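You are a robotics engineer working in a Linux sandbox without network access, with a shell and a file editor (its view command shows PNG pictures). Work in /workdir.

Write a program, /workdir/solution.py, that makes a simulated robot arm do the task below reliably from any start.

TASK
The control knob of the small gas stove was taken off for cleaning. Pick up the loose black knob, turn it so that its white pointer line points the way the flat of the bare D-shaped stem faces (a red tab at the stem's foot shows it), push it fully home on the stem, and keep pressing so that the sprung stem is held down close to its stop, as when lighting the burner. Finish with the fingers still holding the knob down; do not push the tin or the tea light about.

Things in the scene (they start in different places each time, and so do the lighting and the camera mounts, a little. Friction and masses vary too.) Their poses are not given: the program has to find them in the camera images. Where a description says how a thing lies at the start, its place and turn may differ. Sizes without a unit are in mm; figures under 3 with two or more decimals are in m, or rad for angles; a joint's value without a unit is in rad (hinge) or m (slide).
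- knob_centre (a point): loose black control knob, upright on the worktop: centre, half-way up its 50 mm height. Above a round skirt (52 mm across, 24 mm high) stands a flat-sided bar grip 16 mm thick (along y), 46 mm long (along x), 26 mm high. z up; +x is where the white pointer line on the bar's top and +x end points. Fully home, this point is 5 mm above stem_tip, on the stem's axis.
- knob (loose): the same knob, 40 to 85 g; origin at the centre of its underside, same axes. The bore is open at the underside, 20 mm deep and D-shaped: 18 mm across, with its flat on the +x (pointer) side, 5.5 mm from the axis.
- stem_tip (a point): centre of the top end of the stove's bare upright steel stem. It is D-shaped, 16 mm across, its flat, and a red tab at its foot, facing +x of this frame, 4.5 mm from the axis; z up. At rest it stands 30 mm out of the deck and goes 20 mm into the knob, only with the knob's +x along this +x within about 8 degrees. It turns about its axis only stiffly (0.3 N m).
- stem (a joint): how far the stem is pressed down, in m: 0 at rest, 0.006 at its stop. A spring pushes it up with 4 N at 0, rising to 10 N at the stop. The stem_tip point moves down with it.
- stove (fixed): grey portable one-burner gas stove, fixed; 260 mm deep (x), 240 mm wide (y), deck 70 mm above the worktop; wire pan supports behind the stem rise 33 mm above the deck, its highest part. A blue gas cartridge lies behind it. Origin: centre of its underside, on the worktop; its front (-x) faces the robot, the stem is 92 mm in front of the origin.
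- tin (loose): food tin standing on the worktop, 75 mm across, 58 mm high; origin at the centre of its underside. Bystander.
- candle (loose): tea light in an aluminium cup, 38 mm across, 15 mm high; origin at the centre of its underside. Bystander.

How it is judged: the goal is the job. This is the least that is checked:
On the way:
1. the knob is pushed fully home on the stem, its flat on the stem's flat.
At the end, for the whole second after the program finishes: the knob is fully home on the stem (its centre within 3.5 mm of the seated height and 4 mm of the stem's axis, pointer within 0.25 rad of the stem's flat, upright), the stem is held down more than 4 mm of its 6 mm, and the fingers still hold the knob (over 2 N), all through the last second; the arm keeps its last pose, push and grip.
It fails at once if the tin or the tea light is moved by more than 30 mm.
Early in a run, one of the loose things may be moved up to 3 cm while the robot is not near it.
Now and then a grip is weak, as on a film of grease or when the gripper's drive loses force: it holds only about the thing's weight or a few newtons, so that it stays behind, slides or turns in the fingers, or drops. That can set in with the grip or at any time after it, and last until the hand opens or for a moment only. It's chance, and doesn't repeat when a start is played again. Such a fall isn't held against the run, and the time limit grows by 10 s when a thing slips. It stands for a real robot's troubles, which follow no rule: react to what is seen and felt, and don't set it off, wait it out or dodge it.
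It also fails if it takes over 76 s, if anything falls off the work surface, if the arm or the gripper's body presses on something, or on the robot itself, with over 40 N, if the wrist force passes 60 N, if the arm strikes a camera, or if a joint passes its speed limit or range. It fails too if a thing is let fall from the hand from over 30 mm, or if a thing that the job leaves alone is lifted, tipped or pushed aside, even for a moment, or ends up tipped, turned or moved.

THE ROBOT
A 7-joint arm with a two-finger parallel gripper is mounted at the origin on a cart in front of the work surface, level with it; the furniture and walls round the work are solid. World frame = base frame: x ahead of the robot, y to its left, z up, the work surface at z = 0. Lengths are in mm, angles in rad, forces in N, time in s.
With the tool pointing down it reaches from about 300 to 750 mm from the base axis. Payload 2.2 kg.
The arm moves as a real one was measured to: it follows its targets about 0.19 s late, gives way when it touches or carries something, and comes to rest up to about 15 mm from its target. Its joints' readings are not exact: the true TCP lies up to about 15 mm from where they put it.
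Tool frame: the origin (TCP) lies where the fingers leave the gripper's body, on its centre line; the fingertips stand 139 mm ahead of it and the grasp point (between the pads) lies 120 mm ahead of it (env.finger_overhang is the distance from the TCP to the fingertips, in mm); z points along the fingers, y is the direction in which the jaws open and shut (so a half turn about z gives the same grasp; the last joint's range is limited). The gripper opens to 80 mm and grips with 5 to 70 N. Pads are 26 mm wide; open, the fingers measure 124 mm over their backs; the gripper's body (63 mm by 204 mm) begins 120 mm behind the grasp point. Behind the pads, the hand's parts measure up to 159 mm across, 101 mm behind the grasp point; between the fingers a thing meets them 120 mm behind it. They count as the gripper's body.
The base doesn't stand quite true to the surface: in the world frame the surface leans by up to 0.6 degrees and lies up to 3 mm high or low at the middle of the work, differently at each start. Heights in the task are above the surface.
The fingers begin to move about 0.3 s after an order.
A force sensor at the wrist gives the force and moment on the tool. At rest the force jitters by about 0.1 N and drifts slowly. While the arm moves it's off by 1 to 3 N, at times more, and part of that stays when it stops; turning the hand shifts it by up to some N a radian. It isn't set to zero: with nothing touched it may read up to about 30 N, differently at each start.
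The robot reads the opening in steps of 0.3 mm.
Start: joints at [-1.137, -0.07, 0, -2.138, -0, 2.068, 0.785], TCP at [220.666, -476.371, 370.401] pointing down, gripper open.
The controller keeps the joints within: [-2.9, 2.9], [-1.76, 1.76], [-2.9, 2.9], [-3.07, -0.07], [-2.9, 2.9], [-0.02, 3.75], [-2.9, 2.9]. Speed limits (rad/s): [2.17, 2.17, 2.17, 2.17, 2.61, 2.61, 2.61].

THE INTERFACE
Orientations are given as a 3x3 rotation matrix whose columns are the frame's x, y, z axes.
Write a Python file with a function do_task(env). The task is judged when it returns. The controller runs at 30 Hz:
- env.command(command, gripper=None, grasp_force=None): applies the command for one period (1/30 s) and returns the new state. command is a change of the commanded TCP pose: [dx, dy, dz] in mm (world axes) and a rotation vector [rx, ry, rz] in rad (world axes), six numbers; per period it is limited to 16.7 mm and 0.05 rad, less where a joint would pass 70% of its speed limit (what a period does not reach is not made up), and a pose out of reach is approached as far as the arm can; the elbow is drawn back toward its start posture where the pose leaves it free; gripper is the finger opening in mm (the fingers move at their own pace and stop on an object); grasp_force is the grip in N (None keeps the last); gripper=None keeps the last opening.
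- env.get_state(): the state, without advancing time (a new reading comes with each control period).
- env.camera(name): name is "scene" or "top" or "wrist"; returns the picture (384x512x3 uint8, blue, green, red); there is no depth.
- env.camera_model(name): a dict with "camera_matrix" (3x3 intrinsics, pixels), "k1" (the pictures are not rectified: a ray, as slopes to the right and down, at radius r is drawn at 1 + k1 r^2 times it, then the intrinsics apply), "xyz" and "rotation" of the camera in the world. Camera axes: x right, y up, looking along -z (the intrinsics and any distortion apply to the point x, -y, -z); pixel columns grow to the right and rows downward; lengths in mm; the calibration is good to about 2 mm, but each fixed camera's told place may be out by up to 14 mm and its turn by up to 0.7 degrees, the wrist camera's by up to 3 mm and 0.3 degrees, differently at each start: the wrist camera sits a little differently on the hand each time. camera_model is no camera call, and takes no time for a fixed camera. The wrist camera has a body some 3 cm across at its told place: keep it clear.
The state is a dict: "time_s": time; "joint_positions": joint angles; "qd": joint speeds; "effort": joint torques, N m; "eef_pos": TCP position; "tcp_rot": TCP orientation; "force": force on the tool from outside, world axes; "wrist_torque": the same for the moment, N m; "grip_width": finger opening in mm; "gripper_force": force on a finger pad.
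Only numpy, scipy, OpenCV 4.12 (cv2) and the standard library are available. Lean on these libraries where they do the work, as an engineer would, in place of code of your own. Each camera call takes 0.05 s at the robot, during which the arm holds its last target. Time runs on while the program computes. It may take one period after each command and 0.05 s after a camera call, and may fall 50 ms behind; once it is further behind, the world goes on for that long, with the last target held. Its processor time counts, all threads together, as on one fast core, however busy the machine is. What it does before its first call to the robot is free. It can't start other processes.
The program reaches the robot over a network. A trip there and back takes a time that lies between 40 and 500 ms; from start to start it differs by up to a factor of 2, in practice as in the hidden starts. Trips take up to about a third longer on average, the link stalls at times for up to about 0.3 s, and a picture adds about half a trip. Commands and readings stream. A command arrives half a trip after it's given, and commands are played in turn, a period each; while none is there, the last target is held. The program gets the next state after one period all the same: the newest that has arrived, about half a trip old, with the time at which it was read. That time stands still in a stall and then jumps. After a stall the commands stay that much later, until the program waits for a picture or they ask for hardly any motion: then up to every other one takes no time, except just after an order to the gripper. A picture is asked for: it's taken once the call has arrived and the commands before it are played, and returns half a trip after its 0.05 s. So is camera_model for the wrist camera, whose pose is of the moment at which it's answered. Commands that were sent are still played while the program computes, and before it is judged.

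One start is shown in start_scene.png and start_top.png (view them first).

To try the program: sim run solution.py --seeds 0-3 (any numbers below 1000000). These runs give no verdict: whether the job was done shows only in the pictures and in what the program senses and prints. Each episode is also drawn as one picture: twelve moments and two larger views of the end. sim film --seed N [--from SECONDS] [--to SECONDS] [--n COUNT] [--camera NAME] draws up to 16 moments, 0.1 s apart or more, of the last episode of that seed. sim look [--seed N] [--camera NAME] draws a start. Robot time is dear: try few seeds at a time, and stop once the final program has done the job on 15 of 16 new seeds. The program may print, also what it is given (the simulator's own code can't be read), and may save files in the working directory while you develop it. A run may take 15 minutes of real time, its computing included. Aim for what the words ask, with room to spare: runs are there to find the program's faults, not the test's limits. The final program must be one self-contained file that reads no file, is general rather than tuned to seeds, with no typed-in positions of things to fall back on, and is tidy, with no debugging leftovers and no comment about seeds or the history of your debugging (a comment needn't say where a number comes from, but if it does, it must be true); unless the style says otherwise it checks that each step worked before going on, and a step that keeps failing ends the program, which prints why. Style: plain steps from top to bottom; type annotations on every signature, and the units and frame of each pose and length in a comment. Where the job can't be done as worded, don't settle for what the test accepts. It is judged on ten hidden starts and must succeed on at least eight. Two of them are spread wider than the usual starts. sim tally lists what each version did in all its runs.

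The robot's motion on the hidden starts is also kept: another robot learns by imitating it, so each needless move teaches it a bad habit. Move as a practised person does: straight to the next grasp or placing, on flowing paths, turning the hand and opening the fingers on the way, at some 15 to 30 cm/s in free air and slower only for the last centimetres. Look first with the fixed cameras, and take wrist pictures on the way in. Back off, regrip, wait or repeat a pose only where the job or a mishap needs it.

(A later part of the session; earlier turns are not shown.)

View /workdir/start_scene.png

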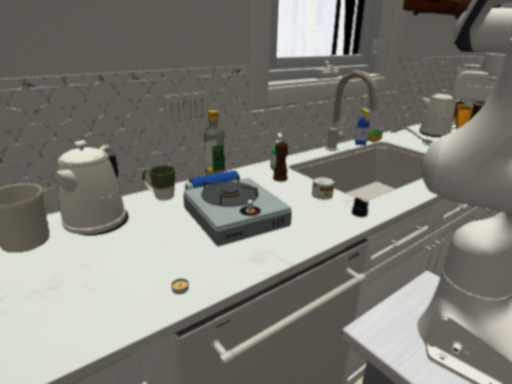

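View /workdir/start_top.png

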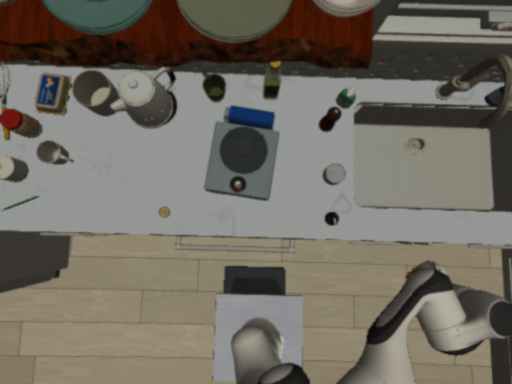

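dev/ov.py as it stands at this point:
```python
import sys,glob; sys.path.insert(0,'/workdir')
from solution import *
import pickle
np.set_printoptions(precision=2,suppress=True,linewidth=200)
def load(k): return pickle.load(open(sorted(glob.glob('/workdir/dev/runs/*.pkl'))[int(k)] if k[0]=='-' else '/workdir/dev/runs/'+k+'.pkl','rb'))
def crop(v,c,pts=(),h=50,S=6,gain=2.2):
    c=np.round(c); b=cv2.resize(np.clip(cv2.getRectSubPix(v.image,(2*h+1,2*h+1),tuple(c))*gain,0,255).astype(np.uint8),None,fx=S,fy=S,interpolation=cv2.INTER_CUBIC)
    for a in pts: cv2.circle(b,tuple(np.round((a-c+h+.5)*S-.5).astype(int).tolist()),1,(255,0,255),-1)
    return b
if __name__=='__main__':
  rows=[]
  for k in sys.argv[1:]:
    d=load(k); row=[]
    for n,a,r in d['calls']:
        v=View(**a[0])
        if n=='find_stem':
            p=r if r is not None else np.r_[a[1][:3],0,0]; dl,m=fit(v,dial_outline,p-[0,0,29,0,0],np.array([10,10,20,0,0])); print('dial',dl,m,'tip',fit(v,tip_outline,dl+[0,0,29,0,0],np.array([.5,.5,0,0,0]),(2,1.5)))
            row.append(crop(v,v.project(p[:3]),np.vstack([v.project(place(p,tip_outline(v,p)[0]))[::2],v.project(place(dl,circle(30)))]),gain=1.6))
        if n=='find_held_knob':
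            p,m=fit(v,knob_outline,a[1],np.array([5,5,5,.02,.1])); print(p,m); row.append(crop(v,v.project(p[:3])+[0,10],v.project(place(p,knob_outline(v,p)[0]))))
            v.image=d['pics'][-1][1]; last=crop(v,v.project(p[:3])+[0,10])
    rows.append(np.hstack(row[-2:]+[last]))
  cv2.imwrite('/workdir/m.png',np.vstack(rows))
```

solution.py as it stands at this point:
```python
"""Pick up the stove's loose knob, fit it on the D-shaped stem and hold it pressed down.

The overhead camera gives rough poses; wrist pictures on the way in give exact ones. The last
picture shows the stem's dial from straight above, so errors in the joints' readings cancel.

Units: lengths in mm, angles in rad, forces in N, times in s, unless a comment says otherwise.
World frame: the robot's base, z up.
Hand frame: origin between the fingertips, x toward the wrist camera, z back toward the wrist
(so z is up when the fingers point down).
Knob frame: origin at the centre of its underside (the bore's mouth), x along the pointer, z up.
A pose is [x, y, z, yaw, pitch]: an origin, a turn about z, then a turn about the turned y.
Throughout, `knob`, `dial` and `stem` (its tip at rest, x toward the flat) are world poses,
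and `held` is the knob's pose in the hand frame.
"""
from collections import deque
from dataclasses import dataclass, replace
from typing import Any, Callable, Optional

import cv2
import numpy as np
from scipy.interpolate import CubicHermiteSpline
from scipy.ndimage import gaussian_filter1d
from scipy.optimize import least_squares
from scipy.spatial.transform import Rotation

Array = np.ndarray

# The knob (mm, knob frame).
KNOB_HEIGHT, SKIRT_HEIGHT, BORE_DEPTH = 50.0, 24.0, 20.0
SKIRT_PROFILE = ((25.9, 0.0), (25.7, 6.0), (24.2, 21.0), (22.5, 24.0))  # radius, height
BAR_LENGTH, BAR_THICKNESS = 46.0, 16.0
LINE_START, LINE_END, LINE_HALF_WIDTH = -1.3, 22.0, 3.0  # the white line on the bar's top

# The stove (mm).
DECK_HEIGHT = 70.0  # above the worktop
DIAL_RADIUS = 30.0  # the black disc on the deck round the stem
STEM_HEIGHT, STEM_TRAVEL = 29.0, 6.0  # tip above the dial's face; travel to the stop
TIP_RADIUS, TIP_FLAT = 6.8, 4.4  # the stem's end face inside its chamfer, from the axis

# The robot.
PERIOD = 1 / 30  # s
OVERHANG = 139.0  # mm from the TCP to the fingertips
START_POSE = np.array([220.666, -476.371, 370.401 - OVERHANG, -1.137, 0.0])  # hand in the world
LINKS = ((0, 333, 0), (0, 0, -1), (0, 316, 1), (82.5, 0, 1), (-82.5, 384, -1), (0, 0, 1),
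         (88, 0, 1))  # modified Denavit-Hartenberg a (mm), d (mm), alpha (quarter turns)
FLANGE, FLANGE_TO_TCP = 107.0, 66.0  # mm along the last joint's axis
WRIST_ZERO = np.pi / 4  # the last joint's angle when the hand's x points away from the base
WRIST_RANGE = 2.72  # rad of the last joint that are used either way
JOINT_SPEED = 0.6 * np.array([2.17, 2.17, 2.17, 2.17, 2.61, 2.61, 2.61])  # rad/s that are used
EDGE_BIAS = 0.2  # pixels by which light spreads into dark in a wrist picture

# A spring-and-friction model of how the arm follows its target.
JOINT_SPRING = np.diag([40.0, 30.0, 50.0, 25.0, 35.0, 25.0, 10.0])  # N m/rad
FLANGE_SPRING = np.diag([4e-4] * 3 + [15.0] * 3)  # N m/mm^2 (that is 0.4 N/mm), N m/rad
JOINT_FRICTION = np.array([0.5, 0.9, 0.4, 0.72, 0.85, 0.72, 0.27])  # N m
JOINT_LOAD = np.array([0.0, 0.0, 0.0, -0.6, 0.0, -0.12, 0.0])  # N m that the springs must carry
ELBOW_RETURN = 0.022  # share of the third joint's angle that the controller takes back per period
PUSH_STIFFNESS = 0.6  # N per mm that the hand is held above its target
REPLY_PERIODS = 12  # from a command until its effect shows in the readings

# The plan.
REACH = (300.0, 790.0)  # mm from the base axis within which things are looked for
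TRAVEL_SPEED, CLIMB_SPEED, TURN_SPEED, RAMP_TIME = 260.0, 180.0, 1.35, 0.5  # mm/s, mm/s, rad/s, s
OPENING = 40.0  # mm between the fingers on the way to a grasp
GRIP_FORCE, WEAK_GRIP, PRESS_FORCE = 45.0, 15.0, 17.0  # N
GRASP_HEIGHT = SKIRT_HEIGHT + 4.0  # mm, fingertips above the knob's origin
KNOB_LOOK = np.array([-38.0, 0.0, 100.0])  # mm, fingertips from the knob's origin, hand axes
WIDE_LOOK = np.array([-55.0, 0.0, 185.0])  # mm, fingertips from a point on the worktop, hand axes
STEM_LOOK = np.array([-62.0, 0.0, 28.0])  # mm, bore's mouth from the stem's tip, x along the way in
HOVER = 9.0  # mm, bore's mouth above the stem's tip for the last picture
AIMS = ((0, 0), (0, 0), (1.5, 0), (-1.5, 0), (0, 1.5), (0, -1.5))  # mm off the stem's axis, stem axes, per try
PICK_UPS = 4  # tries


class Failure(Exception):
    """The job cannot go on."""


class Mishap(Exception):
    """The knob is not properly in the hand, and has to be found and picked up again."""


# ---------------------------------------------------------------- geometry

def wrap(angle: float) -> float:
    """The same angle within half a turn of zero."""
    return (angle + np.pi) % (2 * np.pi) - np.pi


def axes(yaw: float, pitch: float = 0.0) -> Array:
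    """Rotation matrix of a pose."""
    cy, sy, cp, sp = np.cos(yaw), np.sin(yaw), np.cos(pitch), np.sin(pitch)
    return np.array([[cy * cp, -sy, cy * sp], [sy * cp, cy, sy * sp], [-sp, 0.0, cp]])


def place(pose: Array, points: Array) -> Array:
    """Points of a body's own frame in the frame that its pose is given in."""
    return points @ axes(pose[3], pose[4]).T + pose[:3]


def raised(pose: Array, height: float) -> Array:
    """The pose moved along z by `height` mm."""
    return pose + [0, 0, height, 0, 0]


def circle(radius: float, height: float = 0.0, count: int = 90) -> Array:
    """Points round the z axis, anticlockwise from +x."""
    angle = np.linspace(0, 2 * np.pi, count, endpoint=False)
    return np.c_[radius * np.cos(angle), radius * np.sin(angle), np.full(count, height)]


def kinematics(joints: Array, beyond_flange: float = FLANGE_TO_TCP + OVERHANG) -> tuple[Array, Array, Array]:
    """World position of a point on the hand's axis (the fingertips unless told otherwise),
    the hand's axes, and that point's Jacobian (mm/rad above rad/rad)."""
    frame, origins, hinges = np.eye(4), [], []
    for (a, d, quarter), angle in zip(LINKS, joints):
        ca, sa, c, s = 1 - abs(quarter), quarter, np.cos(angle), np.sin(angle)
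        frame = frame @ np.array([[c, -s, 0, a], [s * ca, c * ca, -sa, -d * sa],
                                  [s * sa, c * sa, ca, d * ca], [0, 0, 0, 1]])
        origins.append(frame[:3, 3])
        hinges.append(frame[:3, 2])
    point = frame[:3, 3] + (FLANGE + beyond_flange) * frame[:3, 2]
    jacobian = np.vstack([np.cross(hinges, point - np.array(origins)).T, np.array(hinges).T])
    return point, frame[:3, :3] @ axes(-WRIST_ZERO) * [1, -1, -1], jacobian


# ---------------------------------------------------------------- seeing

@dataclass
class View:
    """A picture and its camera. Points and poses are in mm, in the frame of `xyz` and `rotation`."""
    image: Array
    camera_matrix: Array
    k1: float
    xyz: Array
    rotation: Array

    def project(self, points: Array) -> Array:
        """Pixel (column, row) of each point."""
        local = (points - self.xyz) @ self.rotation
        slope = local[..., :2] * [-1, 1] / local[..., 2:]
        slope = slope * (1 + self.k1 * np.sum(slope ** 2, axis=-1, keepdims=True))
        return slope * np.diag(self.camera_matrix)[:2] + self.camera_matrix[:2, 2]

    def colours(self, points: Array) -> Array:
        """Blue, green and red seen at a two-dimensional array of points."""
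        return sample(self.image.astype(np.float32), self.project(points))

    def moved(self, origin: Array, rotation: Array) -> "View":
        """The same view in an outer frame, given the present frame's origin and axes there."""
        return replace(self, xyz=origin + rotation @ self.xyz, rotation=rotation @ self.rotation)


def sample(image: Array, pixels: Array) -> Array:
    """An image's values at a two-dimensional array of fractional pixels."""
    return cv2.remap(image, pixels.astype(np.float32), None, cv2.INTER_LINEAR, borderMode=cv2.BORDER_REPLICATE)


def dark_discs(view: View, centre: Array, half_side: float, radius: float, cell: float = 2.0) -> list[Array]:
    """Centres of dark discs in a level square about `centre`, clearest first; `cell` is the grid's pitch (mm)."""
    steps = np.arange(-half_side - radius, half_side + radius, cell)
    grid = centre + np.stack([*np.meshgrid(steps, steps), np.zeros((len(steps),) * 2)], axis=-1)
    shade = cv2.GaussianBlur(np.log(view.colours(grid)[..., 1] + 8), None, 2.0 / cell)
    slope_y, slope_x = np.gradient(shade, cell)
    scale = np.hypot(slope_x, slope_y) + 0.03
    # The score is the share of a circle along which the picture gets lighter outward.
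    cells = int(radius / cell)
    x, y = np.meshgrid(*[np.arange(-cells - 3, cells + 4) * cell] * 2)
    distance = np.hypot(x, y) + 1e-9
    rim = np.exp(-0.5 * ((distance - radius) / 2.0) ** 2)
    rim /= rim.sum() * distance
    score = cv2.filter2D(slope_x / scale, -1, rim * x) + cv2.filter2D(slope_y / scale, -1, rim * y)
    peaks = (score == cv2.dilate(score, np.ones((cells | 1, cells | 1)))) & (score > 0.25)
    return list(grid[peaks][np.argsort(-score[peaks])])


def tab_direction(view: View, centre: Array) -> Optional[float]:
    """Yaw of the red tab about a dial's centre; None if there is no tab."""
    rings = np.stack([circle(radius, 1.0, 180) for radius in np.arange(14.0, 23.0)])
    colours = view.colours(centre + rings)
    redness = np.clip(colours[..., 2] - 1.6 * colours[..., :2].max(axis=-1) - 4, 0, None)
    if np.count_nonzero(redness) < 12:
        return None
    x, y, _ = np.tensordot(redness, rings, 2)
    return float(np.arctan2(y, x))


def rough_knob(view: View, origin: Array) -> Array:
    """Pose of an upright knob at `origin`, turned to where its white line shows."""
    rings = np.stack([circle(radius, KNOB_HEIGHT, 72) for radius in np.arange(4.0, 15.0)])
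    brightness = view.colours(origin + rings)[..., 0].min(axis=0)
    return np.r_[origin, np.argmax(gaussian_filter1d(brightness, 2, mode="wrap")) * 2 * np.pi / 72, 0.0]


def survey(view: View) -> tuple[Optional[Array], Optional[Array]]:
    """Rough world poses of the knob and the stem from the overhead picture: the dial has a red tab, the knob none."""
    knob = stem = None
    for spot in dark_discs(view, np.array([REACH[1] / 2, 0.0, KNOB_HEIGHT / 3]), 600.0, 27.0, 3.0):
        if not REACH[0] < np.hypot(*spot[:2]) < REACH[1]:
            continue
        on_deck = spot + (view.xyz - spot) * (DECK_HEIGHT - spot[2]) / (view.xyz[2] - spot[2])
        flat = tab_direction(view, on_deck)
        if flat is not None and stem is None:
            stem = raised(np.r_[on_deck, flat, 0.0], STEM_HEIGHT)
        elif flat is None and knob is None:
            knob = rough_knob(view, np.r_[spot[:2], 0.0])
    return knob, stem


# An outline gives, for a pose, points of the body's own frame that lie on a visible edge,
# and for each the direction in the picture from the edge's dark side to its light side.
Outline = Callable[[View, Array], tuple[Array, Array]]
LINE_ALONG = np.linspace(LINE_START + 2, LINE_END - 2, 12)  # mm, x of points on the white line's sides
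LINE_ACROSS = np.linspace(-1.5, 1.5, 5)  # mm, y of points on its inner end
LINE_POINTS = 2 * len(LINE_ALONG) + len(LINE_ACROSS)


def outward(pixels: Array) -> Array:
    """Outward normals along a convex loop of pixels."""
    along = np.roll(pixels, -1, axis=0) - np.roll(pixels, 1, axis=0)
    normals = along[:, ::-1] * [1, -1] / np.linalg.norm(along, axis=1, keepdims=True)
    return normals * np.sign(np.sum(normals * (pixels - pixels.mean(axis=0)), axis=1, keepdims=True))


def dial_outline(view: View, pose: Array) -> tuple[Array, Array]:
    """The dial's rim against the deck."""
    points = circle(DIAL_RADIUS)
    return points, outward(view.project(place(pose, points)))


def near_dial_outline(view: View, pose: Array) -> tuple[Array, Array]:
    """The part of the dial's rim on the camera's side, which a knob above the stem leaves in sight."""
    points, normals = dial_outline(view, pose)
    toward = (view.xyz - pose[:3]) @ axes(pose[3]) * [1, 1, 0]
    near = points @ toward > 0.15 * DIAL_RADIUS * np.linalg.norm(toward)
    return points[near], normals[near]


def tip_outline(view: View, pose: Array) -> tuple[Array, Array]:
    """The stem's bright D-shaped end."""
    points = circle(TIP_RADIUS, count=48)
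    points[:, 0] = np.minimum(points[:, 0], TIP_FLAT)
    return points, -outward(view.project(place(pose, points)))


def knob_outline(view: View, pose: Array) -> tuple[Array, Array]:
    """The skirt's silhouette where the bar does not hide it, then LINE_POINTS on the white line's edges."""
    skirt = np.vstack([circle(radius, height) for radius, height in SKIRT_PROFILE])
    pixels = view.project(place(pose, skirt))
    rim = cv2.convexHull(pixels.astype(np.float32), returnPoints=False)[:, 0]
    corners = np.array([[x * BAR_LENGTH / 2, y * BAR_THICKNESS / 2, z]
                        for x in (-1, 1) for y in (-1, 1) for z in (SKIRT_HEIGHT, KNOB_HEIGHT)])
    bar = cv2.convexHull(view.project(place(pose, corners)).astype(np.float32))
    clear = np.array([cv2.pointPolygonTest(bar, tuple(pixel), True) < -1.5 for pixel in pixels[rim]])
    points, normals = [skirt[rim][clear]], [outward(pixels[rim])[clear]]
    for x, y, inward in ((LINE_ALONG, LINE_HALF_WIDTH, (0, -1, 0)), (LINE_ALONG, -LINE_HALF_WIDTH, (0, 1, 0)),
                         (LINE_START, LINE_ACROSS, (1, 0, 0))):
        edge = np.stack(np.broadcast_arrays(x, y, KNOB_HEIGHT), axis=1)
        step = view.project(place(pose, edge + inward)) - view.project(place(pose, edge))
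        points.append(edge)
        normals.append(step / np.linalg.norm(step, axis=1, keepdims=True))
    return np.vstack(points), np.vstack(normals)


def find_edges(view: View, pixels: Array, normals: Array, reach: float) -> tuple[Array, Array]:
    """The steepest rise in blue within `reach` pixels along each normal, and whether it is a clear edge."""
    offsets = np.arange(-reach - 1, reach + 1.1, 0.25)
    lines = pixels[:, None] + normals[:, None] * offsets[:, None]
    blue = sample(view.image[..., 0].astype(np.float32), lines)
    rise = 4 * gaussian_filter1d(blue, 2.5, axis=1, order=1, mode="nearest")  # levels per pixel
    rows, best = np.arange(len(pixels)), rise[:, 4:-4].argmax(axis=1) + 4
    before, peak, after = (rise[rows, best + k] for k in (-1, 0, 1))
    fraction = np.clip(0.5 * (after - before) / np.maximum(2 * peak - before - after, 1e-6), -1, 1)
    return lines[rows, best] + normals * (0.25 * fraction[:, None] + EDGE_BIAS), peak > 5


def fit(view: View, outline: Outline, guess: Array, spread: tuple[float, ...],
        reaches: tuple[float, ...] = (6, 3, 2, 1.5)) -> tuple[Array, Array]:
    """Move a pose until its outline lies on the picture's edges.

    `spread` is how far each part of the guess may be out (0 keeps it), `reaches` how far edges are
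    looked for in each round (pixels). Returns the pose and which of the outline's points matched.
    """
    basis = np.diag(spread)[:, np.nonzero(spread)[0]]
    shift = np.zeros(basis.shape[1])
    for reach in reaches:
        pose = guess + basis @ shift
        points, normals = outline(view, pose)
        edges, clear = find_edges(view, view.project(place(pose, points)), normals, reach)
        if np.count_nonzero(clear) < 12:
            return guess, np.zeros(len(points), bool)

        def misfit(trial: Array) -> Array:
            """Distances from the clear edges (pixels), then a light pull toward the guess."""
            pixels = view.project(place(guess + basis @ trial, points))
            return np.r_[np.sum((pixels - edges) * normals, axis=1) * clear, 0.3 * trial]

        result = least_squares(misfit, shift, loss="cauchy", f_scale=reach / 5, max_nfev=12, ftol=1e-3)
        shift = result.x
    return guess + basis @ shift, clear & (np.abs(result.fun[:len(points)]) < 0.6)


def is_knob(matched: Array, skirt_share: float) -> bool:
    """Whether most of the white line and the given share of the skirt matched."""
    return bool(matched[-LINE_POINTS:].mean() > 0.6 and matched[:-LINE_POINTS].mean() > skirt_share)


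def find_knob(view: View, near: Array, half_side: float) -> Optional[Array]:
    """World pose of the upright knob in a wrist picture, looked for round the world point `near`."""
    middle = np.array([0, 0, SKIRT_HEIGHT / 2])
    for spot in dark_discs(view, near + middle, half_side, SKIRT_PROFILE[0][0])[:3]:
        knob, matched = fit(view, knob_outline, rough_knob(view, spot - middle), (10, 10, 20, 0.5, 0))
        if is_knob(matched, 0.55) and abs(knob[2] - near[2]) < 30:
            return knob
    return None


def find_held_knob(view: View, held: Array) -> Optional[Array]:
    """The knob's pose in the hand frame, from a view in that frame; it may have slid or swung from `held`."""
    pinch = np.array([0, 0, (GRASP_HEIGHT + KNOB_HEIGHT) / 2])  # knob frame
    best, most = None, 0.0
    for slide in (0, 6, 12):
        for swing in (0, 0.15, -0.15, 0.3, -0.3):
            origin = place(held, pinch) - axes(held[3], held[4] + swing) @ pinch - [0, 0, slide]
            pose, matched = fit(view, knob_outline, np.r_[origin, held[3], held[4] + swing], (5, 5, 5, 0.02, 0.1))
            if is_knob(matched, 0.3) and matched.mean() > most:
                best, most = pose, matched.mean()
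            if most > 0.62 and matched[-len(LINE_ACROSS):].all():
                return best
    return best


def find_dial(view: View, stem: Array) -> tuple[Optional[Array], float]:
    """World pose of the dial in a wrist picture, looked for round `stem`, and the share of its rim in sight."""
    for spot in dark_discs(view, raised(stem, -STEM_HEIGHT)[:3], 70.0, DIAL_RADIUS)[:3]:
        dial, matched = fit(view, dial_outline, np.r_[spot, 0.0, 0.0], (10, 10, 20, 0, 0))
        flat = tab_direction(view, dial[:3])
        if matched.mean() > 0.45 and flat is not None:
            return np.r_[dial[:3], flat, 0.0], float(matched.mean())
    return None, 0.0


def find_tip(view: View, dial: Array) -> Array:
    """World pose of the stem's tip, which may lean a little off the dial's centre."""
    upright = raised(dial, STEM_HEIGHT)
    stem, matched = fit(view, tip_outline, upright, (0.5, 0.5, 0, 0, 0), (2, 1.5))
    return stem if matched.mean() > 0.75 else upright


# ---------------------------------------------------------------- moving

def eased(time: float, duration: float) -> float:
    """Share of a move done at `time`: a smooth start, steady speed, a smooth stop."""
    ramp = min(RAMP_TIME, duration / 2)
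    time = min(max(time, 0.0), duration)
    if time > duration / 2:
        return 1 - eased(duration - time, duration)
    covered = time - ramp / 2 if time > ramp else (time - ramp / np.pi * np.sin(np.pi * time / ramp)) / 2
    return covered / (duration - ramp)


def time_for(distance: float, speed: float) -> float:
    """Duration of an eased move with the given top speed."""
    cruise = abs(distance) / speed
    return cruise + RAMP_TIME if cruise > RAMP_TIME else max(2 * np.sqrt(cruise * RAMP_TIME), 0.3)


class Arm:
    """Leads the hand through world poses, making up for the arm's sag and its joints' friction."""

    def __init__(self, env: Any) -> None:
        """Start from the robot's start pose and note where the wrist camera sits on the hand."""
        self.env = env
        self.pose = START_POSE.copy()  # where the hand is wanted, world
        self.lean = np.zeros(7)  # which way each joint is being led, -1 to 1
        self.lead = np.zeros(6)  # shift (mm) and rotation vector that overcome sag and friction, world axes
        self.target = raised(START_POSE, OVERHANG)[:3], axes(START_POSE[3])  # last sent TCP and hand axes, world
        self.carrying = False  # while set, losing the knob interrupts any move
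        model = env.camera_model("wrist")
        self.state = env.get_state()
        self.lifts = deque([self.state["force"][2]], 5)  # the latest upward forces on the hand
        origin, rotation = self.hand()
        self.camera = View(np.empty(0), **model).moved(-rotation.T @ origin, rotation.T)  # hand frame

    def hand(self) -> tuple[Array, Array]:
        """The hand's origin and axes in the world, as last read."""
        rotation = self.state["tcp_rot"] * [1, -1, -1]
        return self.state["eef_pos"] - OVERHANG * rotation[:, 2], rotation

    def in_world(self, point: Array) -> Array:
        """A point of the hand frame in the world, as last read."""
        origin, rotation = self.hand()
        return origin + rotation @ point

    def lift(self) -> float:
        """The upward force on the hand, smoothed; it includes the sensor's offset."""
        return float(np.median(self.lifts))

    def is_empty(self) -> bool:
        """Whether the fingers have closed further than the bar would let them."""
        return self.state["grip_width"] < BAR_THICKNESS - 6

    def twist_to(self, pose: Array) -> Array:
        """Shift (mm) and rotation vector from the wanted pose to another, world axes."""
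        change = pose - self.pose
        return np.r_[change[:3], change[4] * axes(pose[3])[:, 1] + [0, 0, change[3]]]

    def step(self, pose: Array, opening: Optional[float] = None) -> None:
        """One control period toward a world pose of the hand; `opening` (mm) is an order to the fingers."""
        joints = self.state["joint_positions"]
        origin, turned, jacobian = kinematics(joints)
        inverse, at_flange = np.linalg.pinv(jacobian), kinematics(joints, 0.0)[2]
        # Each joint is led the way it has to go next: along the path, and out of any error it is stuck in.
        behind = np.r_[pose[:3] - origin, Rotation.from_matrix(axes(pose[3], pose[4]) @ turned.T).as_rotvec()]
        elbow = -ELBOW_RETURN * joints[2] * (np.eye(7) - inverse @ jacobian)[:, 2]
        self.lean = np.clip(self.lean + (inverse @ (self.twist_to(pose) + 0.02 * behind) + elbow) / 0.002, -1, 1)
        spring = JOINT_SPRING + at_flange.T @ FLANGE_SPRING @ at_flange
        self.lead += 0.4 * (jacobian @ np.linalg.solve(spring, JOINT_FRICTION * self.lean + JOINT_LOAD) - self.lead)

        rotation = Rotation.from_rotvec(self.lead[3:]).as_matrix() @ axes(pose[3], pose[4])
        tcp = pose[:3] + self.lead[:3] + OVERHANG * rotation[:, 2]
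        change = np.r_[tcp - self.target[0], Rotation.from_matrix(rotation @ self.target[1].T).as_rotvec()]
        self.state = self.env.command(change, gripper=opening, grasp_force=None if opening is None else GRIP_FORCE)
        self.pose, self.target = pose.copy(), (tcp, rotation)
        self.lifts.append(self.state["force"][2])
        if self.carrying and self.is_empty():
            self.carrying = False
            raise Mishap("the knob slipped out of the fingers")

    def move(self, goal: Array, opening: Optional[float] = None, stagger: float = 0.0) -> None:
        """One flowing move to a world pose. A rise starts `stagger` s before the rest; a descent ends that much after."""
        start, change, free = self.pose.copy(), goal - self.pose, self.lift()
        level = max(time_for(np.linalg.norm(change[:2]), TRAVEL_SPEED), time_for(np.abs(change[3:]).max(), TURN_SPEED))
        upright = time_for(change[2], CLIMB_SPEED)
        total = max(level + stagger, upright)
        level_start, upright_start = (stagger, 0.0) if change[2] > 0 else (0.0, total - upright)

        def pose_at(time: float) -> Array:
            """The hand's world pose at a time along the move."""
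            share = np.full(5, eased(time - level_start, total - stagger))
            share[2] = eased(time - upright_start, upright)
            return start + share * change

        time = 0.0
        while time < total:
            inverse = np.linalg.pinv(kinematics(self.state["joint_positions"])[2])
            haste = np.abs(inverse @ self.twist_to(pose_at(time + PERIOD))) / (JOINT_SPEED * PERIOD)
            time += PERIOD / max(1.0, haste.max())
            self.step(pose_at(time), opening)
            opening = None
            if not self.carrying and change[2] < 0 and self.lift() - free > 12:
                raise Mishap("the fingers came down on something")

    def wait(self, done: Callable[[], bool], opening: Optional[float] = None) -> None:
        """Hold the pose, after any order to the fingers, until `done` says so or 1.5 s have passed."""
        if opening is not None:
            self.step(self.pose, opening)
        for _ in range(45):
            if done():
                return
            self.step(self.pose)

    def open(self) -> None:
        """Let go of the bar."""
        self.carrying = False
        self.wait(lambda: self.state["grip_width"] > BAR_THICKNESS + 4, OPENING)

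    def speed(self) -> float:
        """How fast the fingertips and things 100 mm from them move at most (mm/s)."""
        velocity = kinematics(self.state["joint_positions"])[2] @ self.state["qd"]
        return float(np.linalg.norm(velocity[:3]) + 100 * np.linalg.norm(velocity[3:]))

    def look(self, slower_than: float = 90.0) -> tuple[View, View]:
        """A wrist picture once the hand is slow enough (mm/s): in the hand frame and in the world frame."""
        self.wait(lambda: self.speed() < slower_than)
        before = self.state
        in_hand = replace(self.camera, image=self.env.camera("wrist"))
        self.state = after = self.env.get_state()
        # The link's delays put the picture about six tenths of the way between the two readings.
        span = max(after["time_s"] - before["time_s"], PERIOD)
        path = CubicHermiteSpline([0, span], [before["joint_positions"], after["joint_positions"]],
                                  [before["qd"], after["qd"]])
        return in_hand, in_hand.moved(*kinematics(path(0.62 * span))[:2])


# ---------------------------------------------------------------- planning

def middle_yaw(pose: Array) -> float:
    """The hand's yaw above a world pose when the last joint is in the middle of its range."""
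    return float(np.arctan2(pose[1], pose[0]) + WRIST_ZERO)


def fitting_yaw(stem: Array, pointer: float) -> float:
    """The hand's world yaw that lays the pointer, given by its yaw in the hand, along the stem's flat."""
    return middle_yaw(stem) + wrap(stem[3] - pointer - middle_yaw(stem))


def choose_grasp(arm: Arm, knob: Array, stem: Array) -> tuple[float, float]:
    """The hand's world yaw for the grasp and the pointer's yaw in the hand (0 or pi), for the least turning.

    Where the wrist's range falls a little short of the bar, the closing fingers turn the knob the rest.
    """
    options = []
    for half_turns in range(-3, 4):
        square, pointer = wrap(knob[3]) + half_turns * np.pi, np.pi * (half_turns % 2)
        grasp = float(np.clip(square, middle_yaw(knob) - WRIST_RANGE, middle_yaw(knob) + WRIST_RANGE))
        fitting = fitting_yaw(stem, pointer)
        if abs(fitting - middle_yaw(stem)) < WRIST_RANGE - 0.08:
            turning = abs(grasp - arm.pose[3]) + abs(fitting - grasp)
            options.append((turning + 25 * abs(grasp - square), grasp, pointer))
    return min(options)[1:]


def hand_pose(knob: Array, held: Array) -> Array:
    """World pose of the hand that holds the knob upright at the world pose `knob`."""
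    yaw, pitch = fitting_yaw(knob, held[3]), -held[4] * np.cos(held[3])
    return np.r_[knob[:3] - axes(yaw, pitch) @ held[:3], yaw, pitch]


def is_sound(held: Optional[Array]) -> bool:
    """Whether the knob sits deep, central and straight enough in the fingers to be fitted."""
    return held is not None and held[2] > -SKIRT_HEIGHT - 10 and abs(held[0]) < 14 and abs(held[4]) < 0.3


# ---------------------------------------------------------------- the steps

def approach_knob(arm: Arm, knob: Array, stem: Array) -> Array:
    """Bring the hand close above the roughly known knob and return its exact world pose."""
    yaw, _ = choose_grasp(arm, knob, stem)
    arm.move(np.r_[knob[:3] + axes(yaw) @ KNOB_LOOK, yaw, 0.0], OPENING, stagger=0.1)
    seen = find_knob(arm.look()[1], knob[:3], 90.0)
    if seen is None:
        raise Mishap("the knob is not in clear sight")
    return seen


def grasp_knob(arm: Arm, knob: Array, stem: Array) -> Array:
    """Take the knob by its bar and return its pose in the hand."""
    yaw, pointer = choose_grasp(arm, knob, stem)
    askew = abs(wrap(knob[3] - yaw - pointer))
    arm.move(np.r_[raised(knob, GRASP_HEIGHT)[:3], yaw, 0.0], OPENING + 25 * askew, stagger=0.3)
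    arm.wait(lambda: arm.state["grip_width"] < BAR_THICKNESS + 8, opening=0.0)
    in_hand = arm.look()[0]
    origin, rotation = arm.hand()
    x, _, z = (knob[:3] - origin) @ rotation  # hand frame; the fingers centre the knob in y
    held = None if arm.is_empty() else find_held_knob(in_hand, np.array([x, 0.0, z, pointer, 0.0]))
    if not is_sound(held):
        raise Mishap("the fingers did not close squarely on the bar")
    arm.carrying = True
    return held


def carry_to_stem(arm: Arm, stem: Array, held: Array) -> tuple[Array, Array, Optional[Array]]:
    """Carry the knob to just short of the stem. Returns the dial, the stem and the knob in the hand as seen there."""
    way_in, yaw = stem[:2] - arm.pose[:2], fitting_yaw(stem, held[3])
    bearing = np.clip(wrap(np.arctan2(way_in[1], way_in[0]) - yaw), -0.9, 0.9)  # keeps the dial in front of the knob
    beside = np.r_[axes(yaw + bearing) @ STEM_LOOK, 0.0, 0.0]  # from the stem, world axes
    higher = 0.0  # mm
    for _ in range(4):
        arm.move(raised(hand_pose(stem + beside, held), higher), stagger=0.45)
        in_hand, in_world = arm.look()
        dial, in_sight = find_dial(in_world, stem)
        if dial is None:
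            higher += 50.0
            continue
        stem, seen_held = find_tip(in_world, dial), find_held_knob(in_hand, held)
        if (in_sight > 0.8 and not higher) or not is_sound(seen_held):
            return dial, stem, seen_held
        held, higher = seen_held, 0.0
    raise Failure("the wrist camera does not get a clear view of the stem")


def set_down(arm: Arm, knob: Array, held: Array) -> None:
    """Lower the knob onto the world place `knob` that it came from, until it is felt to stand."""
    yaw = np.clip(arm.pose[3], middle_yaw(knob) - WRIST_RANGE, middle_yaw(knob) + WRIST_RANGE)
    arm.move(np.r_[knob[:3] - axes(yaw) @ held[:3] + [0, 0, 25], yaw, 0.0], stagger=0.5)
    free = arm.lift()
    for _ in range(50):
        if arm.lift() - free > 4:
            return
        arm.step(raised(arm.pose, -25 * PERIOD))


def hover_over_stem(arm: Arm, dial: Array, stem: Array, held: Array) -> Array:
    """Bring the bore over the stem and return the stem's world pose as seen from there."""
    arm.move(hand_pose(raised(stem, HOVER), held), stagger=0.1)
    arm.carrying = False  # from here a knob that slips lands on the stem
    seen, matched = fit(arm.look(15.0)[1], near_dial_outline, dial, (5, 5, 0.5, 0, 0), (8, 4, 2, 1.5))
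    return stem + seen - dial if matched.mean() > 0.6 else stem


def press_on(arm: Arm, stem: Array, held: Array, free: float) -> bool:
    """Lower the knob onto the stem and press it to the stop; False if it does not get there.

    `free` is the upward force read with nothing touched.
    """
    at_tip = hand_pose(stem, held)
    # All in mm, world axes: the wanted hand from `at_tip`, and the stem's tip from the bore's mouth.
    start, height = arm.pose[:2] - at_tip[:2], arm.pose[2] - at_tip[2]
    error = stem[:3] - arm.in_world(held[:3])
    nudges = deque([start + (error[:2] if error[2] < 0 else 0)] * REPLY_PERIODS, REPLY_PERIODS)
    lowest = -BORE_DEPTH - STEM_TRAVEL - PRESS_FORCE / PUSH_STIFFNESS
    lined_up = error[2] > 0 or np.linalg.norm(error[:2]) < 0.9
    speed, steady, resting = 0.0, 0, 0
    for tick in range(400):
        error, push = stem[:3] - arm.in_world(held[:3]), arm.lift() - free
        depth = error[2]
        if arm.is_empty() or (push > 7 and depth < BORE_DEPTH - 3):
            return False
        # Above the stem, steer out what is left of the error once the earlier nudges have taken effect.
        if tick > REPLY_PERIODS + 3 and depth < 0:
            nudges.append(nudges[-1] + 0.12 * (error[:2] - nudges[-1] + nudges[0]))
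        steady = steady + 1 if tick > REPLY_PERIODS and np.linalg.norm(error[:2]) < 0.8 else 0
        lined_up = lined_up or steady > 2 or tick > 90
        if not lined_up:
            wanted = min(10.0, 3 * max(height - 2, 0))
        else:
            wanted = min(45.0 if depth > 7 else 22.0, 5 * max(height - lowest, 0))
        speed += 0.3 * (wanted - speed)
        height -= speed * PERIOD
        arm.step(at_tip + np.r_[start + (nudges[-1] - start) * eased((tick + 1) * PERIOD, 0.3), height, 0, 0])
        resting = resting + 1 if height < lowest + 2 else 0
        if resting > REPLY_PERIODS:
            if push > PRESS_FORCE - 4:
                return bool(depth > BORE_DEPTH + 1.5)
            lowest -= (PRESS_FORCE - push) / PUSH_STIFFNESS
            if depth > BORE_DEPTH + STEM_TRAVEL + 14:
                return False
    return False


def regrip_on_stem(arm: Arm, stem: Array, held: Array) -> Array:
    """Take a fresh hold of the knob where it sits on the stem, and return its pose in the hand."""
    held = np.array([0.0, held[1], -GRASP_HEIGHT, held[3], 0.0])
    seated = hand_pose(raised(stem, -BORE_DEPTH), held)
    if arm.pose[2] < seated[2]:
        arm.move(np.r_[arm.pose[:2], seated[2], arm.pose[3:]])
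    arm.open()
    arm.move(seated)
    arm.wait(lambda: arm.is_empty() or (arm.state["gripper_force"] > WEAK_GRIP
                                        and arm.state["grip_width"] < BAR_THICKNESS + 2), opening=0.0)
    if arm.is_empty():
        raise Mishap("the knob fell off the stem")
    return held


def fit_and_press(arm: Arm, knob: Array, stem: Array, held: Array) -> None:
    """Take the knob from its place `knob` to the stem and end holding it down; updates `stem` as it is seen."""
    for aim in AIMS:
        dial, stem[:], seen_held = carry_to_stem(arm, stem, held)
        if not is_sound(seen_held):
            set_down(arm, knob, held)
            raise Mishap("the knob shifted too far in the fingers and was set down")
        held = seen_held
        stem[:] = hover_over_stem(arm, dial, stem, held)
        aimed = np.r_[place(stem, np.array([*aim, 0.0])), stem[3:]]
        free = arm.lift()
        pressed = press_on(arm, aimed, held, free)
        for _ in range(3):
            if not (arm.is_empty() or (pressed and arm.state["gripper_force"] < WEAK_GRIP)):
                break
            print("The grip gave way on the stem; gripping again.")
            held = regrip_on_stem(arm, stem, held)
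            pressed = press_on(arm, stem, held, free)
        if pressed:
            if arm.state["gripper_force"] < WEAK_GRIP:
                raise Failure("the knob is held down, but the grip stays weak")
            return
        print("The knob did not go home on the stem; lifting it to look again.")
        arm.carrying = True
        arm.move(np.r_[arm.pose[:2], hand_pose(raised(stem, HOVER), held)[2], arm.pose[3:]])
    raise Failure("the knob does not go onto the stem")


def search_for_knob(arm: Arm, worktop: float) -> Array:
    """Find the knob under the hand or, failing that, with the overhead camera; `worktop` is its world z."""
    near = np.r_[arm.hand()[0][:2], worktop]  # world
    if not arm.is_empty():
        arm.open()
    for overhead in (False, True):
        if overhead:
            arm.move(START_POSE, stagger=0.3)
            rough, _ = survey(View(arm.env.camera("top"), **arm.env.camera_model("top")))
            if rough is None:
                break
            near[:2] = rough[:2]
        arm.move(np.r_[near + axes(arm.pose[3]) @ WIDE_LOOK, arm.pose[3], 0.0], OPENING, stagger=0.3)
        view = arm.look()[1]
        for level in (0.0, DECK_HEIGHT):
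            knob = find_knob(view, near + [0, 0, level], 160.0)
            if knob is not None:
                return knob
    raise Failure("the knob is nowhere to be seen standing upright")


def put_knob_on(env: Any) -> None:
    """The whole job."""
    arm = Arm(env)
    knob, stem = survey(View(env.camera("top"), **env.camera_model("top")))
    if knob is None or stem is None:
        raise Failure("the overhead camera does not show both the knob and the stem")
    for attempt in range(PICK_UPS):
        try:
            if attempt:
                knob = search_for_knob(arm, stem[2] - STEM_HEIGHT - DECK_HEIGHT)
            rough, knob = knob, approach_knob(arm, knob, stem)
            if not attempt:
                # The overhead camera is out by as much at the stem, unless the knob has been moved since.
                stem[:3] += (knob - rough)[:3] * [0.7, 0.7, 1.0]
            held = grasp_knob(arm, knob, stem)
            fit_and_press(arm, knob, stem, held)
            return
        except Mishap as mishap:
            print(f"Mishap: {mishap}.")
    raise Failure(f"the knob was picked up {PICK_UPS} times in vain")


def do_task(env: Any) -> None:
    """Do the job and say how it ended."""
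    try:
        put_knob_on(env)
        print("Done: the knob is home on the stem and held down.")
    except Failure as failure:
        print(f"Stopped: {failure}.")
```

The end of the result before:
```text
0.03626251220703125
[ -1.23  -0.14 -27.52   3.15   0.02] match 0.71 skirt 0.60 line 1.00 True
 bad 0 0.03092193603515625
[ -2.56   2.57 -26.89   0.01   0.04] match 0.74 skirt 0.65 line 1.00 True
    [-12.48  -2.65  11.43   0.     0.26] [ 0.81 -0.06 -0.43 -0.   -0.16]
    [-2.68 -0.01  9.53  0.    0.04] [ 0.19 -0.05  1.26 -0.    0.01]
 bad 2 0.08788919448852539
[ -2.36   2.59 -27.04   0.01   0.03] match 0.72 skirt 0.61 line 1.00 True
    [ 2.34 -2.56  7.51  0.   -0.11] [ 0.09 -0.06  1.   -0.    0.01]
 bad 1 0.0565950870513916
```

```bash
cd /workdir; sed -i 's/if most > 0.62 and/if most > 0.66 and/' solution.py; cat solution.py dev/rec.py > dbg.py; sim run dbg.py --seeds 2-5
```

```text
seed 2: ran (15.82 s, 0.05 s of it while the program computed)
  peaks (forces smoothed over 0.04 s; joint_speed as a share of its limit): {'wrist_N': 20.42, 'joint_speed': 0.31}
  printed:
    3.72 approach_knob [ 666.61 -274.5     5.06    2.91    0.  ] rough [ 659.   -273.      0.      3.05    0.  ]
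    5.88 grasp_knob [ -0.79   0.01 -26.52   3.13   0.03]
    9.11 carry_to_stem [557.7  145.12 106.96   3.04   0.  ] [ -0.78  -0.02 -30.16   3.13   0.03]
    10.92 hover_over_stem [556.49 145.34 107.04   3.04   0.  ] shift [-1.21  0.22  0.08] err [-1.55  2.33 -6.48]
    13.92 press_on True mouth [ -0.32  -0.25 -25.83] push 17.6 grip 45.0 w 12.9 q7 1.14
    Done: the knob is home on the stem and held down.
    END 13.92 dev/runs/9214447863.pkl cpu [0.01 0.02 0.05] 0.0
seed 3: ran (19.12 s, 0.23 s of it while the program computed)
  peaks (forces smoothed over 0.04 s; joint_speed as a share of its limit): {'wrist_N': 1.88, 'joint_speed': 0.53}
  printed:
    Mishap: the knob is not in clear sight.
    Stopped: the knob is nowhere to be seen standing upright.
    END 17.4 dev/runs/9214448448.pkl cpu [0.04 0.06 0.08] 0.0
seed 4: ran (19.05 s, 0.06 s of it while the program computed)
  peaks (forces smoothed over 0.04 s; joint_speed as a share of its limit): {'wrist_N': 23.92, 'joint_speed': 0.37}
  printed:
    Mishap: the knob is not in clear sight.
    5.60 search_for_knob [ 513.84 -307.15    9.85    3.65    0.  ]
    7.26 approach_knob [ 515.33 -300.41    7.75    3.67    0.  ] rough [ 513.84 -307.15    9.85    3.65    0.  ]
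    9.46 grasp_knob [  1.3    0.52 -25.3    3.14   0.  ]
    12.37 carry_to_stem [527.02  30.99 108.4    3.05   0.  ] [  1.29   0.42 -25.09   3.14   0.  ]
    14.14 hover_over_stem [526.43  31.6  108.22   3.05   0.  ] shift [-0.59  0.61 -0.18] err [-0.74  2.05 -6.33]
    17.15 press_on True mouth [ -0.59  -0.23 -24.62] push 21.2 grip 45.0 w 13.9 q7 0.95
    Done: the knob is home on the stem and held down.
    END 17.15 dev/runs/9214448905.pkl cpu [0.02 0.02 0.05] 0.0
seed 5: ran (14.72 s, 0.06 s of it while the program computed)
  peaks (forces smoothed over 0.04 s; joint_speed as a share of its limit): {'wrist_N': 19.44, 'joint_speed': 0.27}
  printed:
    3.48 approach_knob [ 633.   -260.55    4.66    2.56    0.  ] rough [ 620.   -249.      0.      2.62    0.  ]
    5.58 grasp_knob [ -1.64  -0.08 -29.27   3.14   0.04]
    8.46 carry_to_stem [576.24 122.17 107.28   2.47   0.  ] [ -1.48  -0.12 -28.73   3.14   0.04]
    10.08 hover_over_stem [574.87 124.8  105.62   2.47   0.  ] shift [-1.37  2.63 -1.66] err [-1.92  4.61 -7.69]
    13.04 press_on True mouth [  0.88  -0.26 -26.7 ] push 18.7 grip 45.0 w 13.9 q7 1.65
    Done: the knob is home on the stem and held down.
    END 13.04 dev/runs/9214446674.pkl cpu [0.01 0.02 0.06] 0.0
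seed 2 drawn, picture: /workdir/pics/film_12_2.png
seed 3 drawn, picture: /workdir/pics/film_12_3.png
seed 4 drawn, picture: /workdir/pics/film_12_4.png
seed 5 drawn, picture: /workdir/pics/film_12_5.png
4 run
```

```bash
cd /workdir/dev; cat > t_k.py <<'E'
from ov import *
rows=[]
for k in sys.argv[1:]:
  for n,a,r in load(k)['calls']:
    if n!='find_knob' or a[1][2]>50: continue
    v=View(**a[0]); mid=np.array([0,0,12.]); sp=dark_discs(v,a[1]+mid,a[2],25.9); print(k,a[1],r,find_knob(v,*a[1:]),sp[:3])
    if not sp: continue
    g=rough_knob(v,sp[0]-mid); p,m=fit(v,knob_outline,g,(10,10,20,.5,0)); print('   ',g,p,m[:-29].mean(),m[-29:].mean())
    rows.append(np.hstack([cv2.resize(v.image,(540,405)),crop(v,v.project(p[:3]+mid),v.project(place(p,knob_outline(v,p)[0])),h=40,S=5,gain=1.6)]))
rows+=[rows[0]*0]*(len(rows)%2)
cv2.imwrite('../m.png',np.vstack([np.hstack(rows[i:i+2]) for i in range(0,len(rows),2)]))
E
python3 t_k.py 9214448448 9214448905
```

View /workdir/m.png

```text
9214448448 [566. 429.   0.] None None [array([598.1, 433.1,  12. ]), array([488.1, 357.1,  12. ]), array([590.1, 337.1,  12. ])]
    [598.1  433.1    0.     4.45   0.  ] [598.36 433.89   8.15   4.43   0.  ] 1.0 0.5172413793103449
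9214448448 [558.79 392.2    0.  ] None None [array([602.89, 432.3 ,  12.  ]), array([452.89, 274.3 ,  12.  ]), array([568.89, 240.3 ,  12.  ])]
    [602.89 432.3    0.     4.36   0.  ] [602.07 431.96   8.49   4.42   0.  ] 0.9873417721518988 0.4827586206896552
9214448448 [587. 423.   0.] None None [array([599.1, 433.1,  12. ]), array([599.1, 579.1,  12. ]), array([483.1, 529.1,  12. ])]
    [599.1  433.1    0.     4.45   0.  ] [599.53 433.15   7.96   4.41   0.  ] 0.9876543209876543 0.4482758620689655
9214448905 [ 476. -273.    0.] None None [array([ 496.1, -292.9,   12. ]), array([ 368.1, -290.9,   12. ])]
    [ 496.1  -292.9     0.      3.67    0.  ] [ 497.06 -291.55    6.85    3.67    0.  ] 1.0 0.5517241379310345
9214448905 [ 447.54 -299.09   -0.  ] [ 513.84 -307.15    9.85    3.65    0.  ] [ 513.84 -307.15    9.85    3.65    0.  ] [array([ 515.64, -306.99,   12.  ]), array([ 343.64, -242.99,   12.  ]), array([ 291.64, -346.99,   12.  ])]
    [ 515.64 -306.99   -0.      3.67    0.  ] [ 513.84 -307.15    9.85    3.65    0.  ] 1.0 0.6206896551724138
9214448905 [ 513.84 -307.15    9.85] [ 515.33 -300.41    7.75    3.67    0.  ] [ 515.33 -300.41    7.75    3.67    0.  ] [array([ 515.94, -301.05,   21.85]), array([ 411.94, -299.05,   21.85])]
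    [ 515.94 -301.05    9.85    3.58    0.  ] [ 515.33 -300.41    7.75    3.67    0.  ] 0.9876543209876543 0.6551724137931034
```

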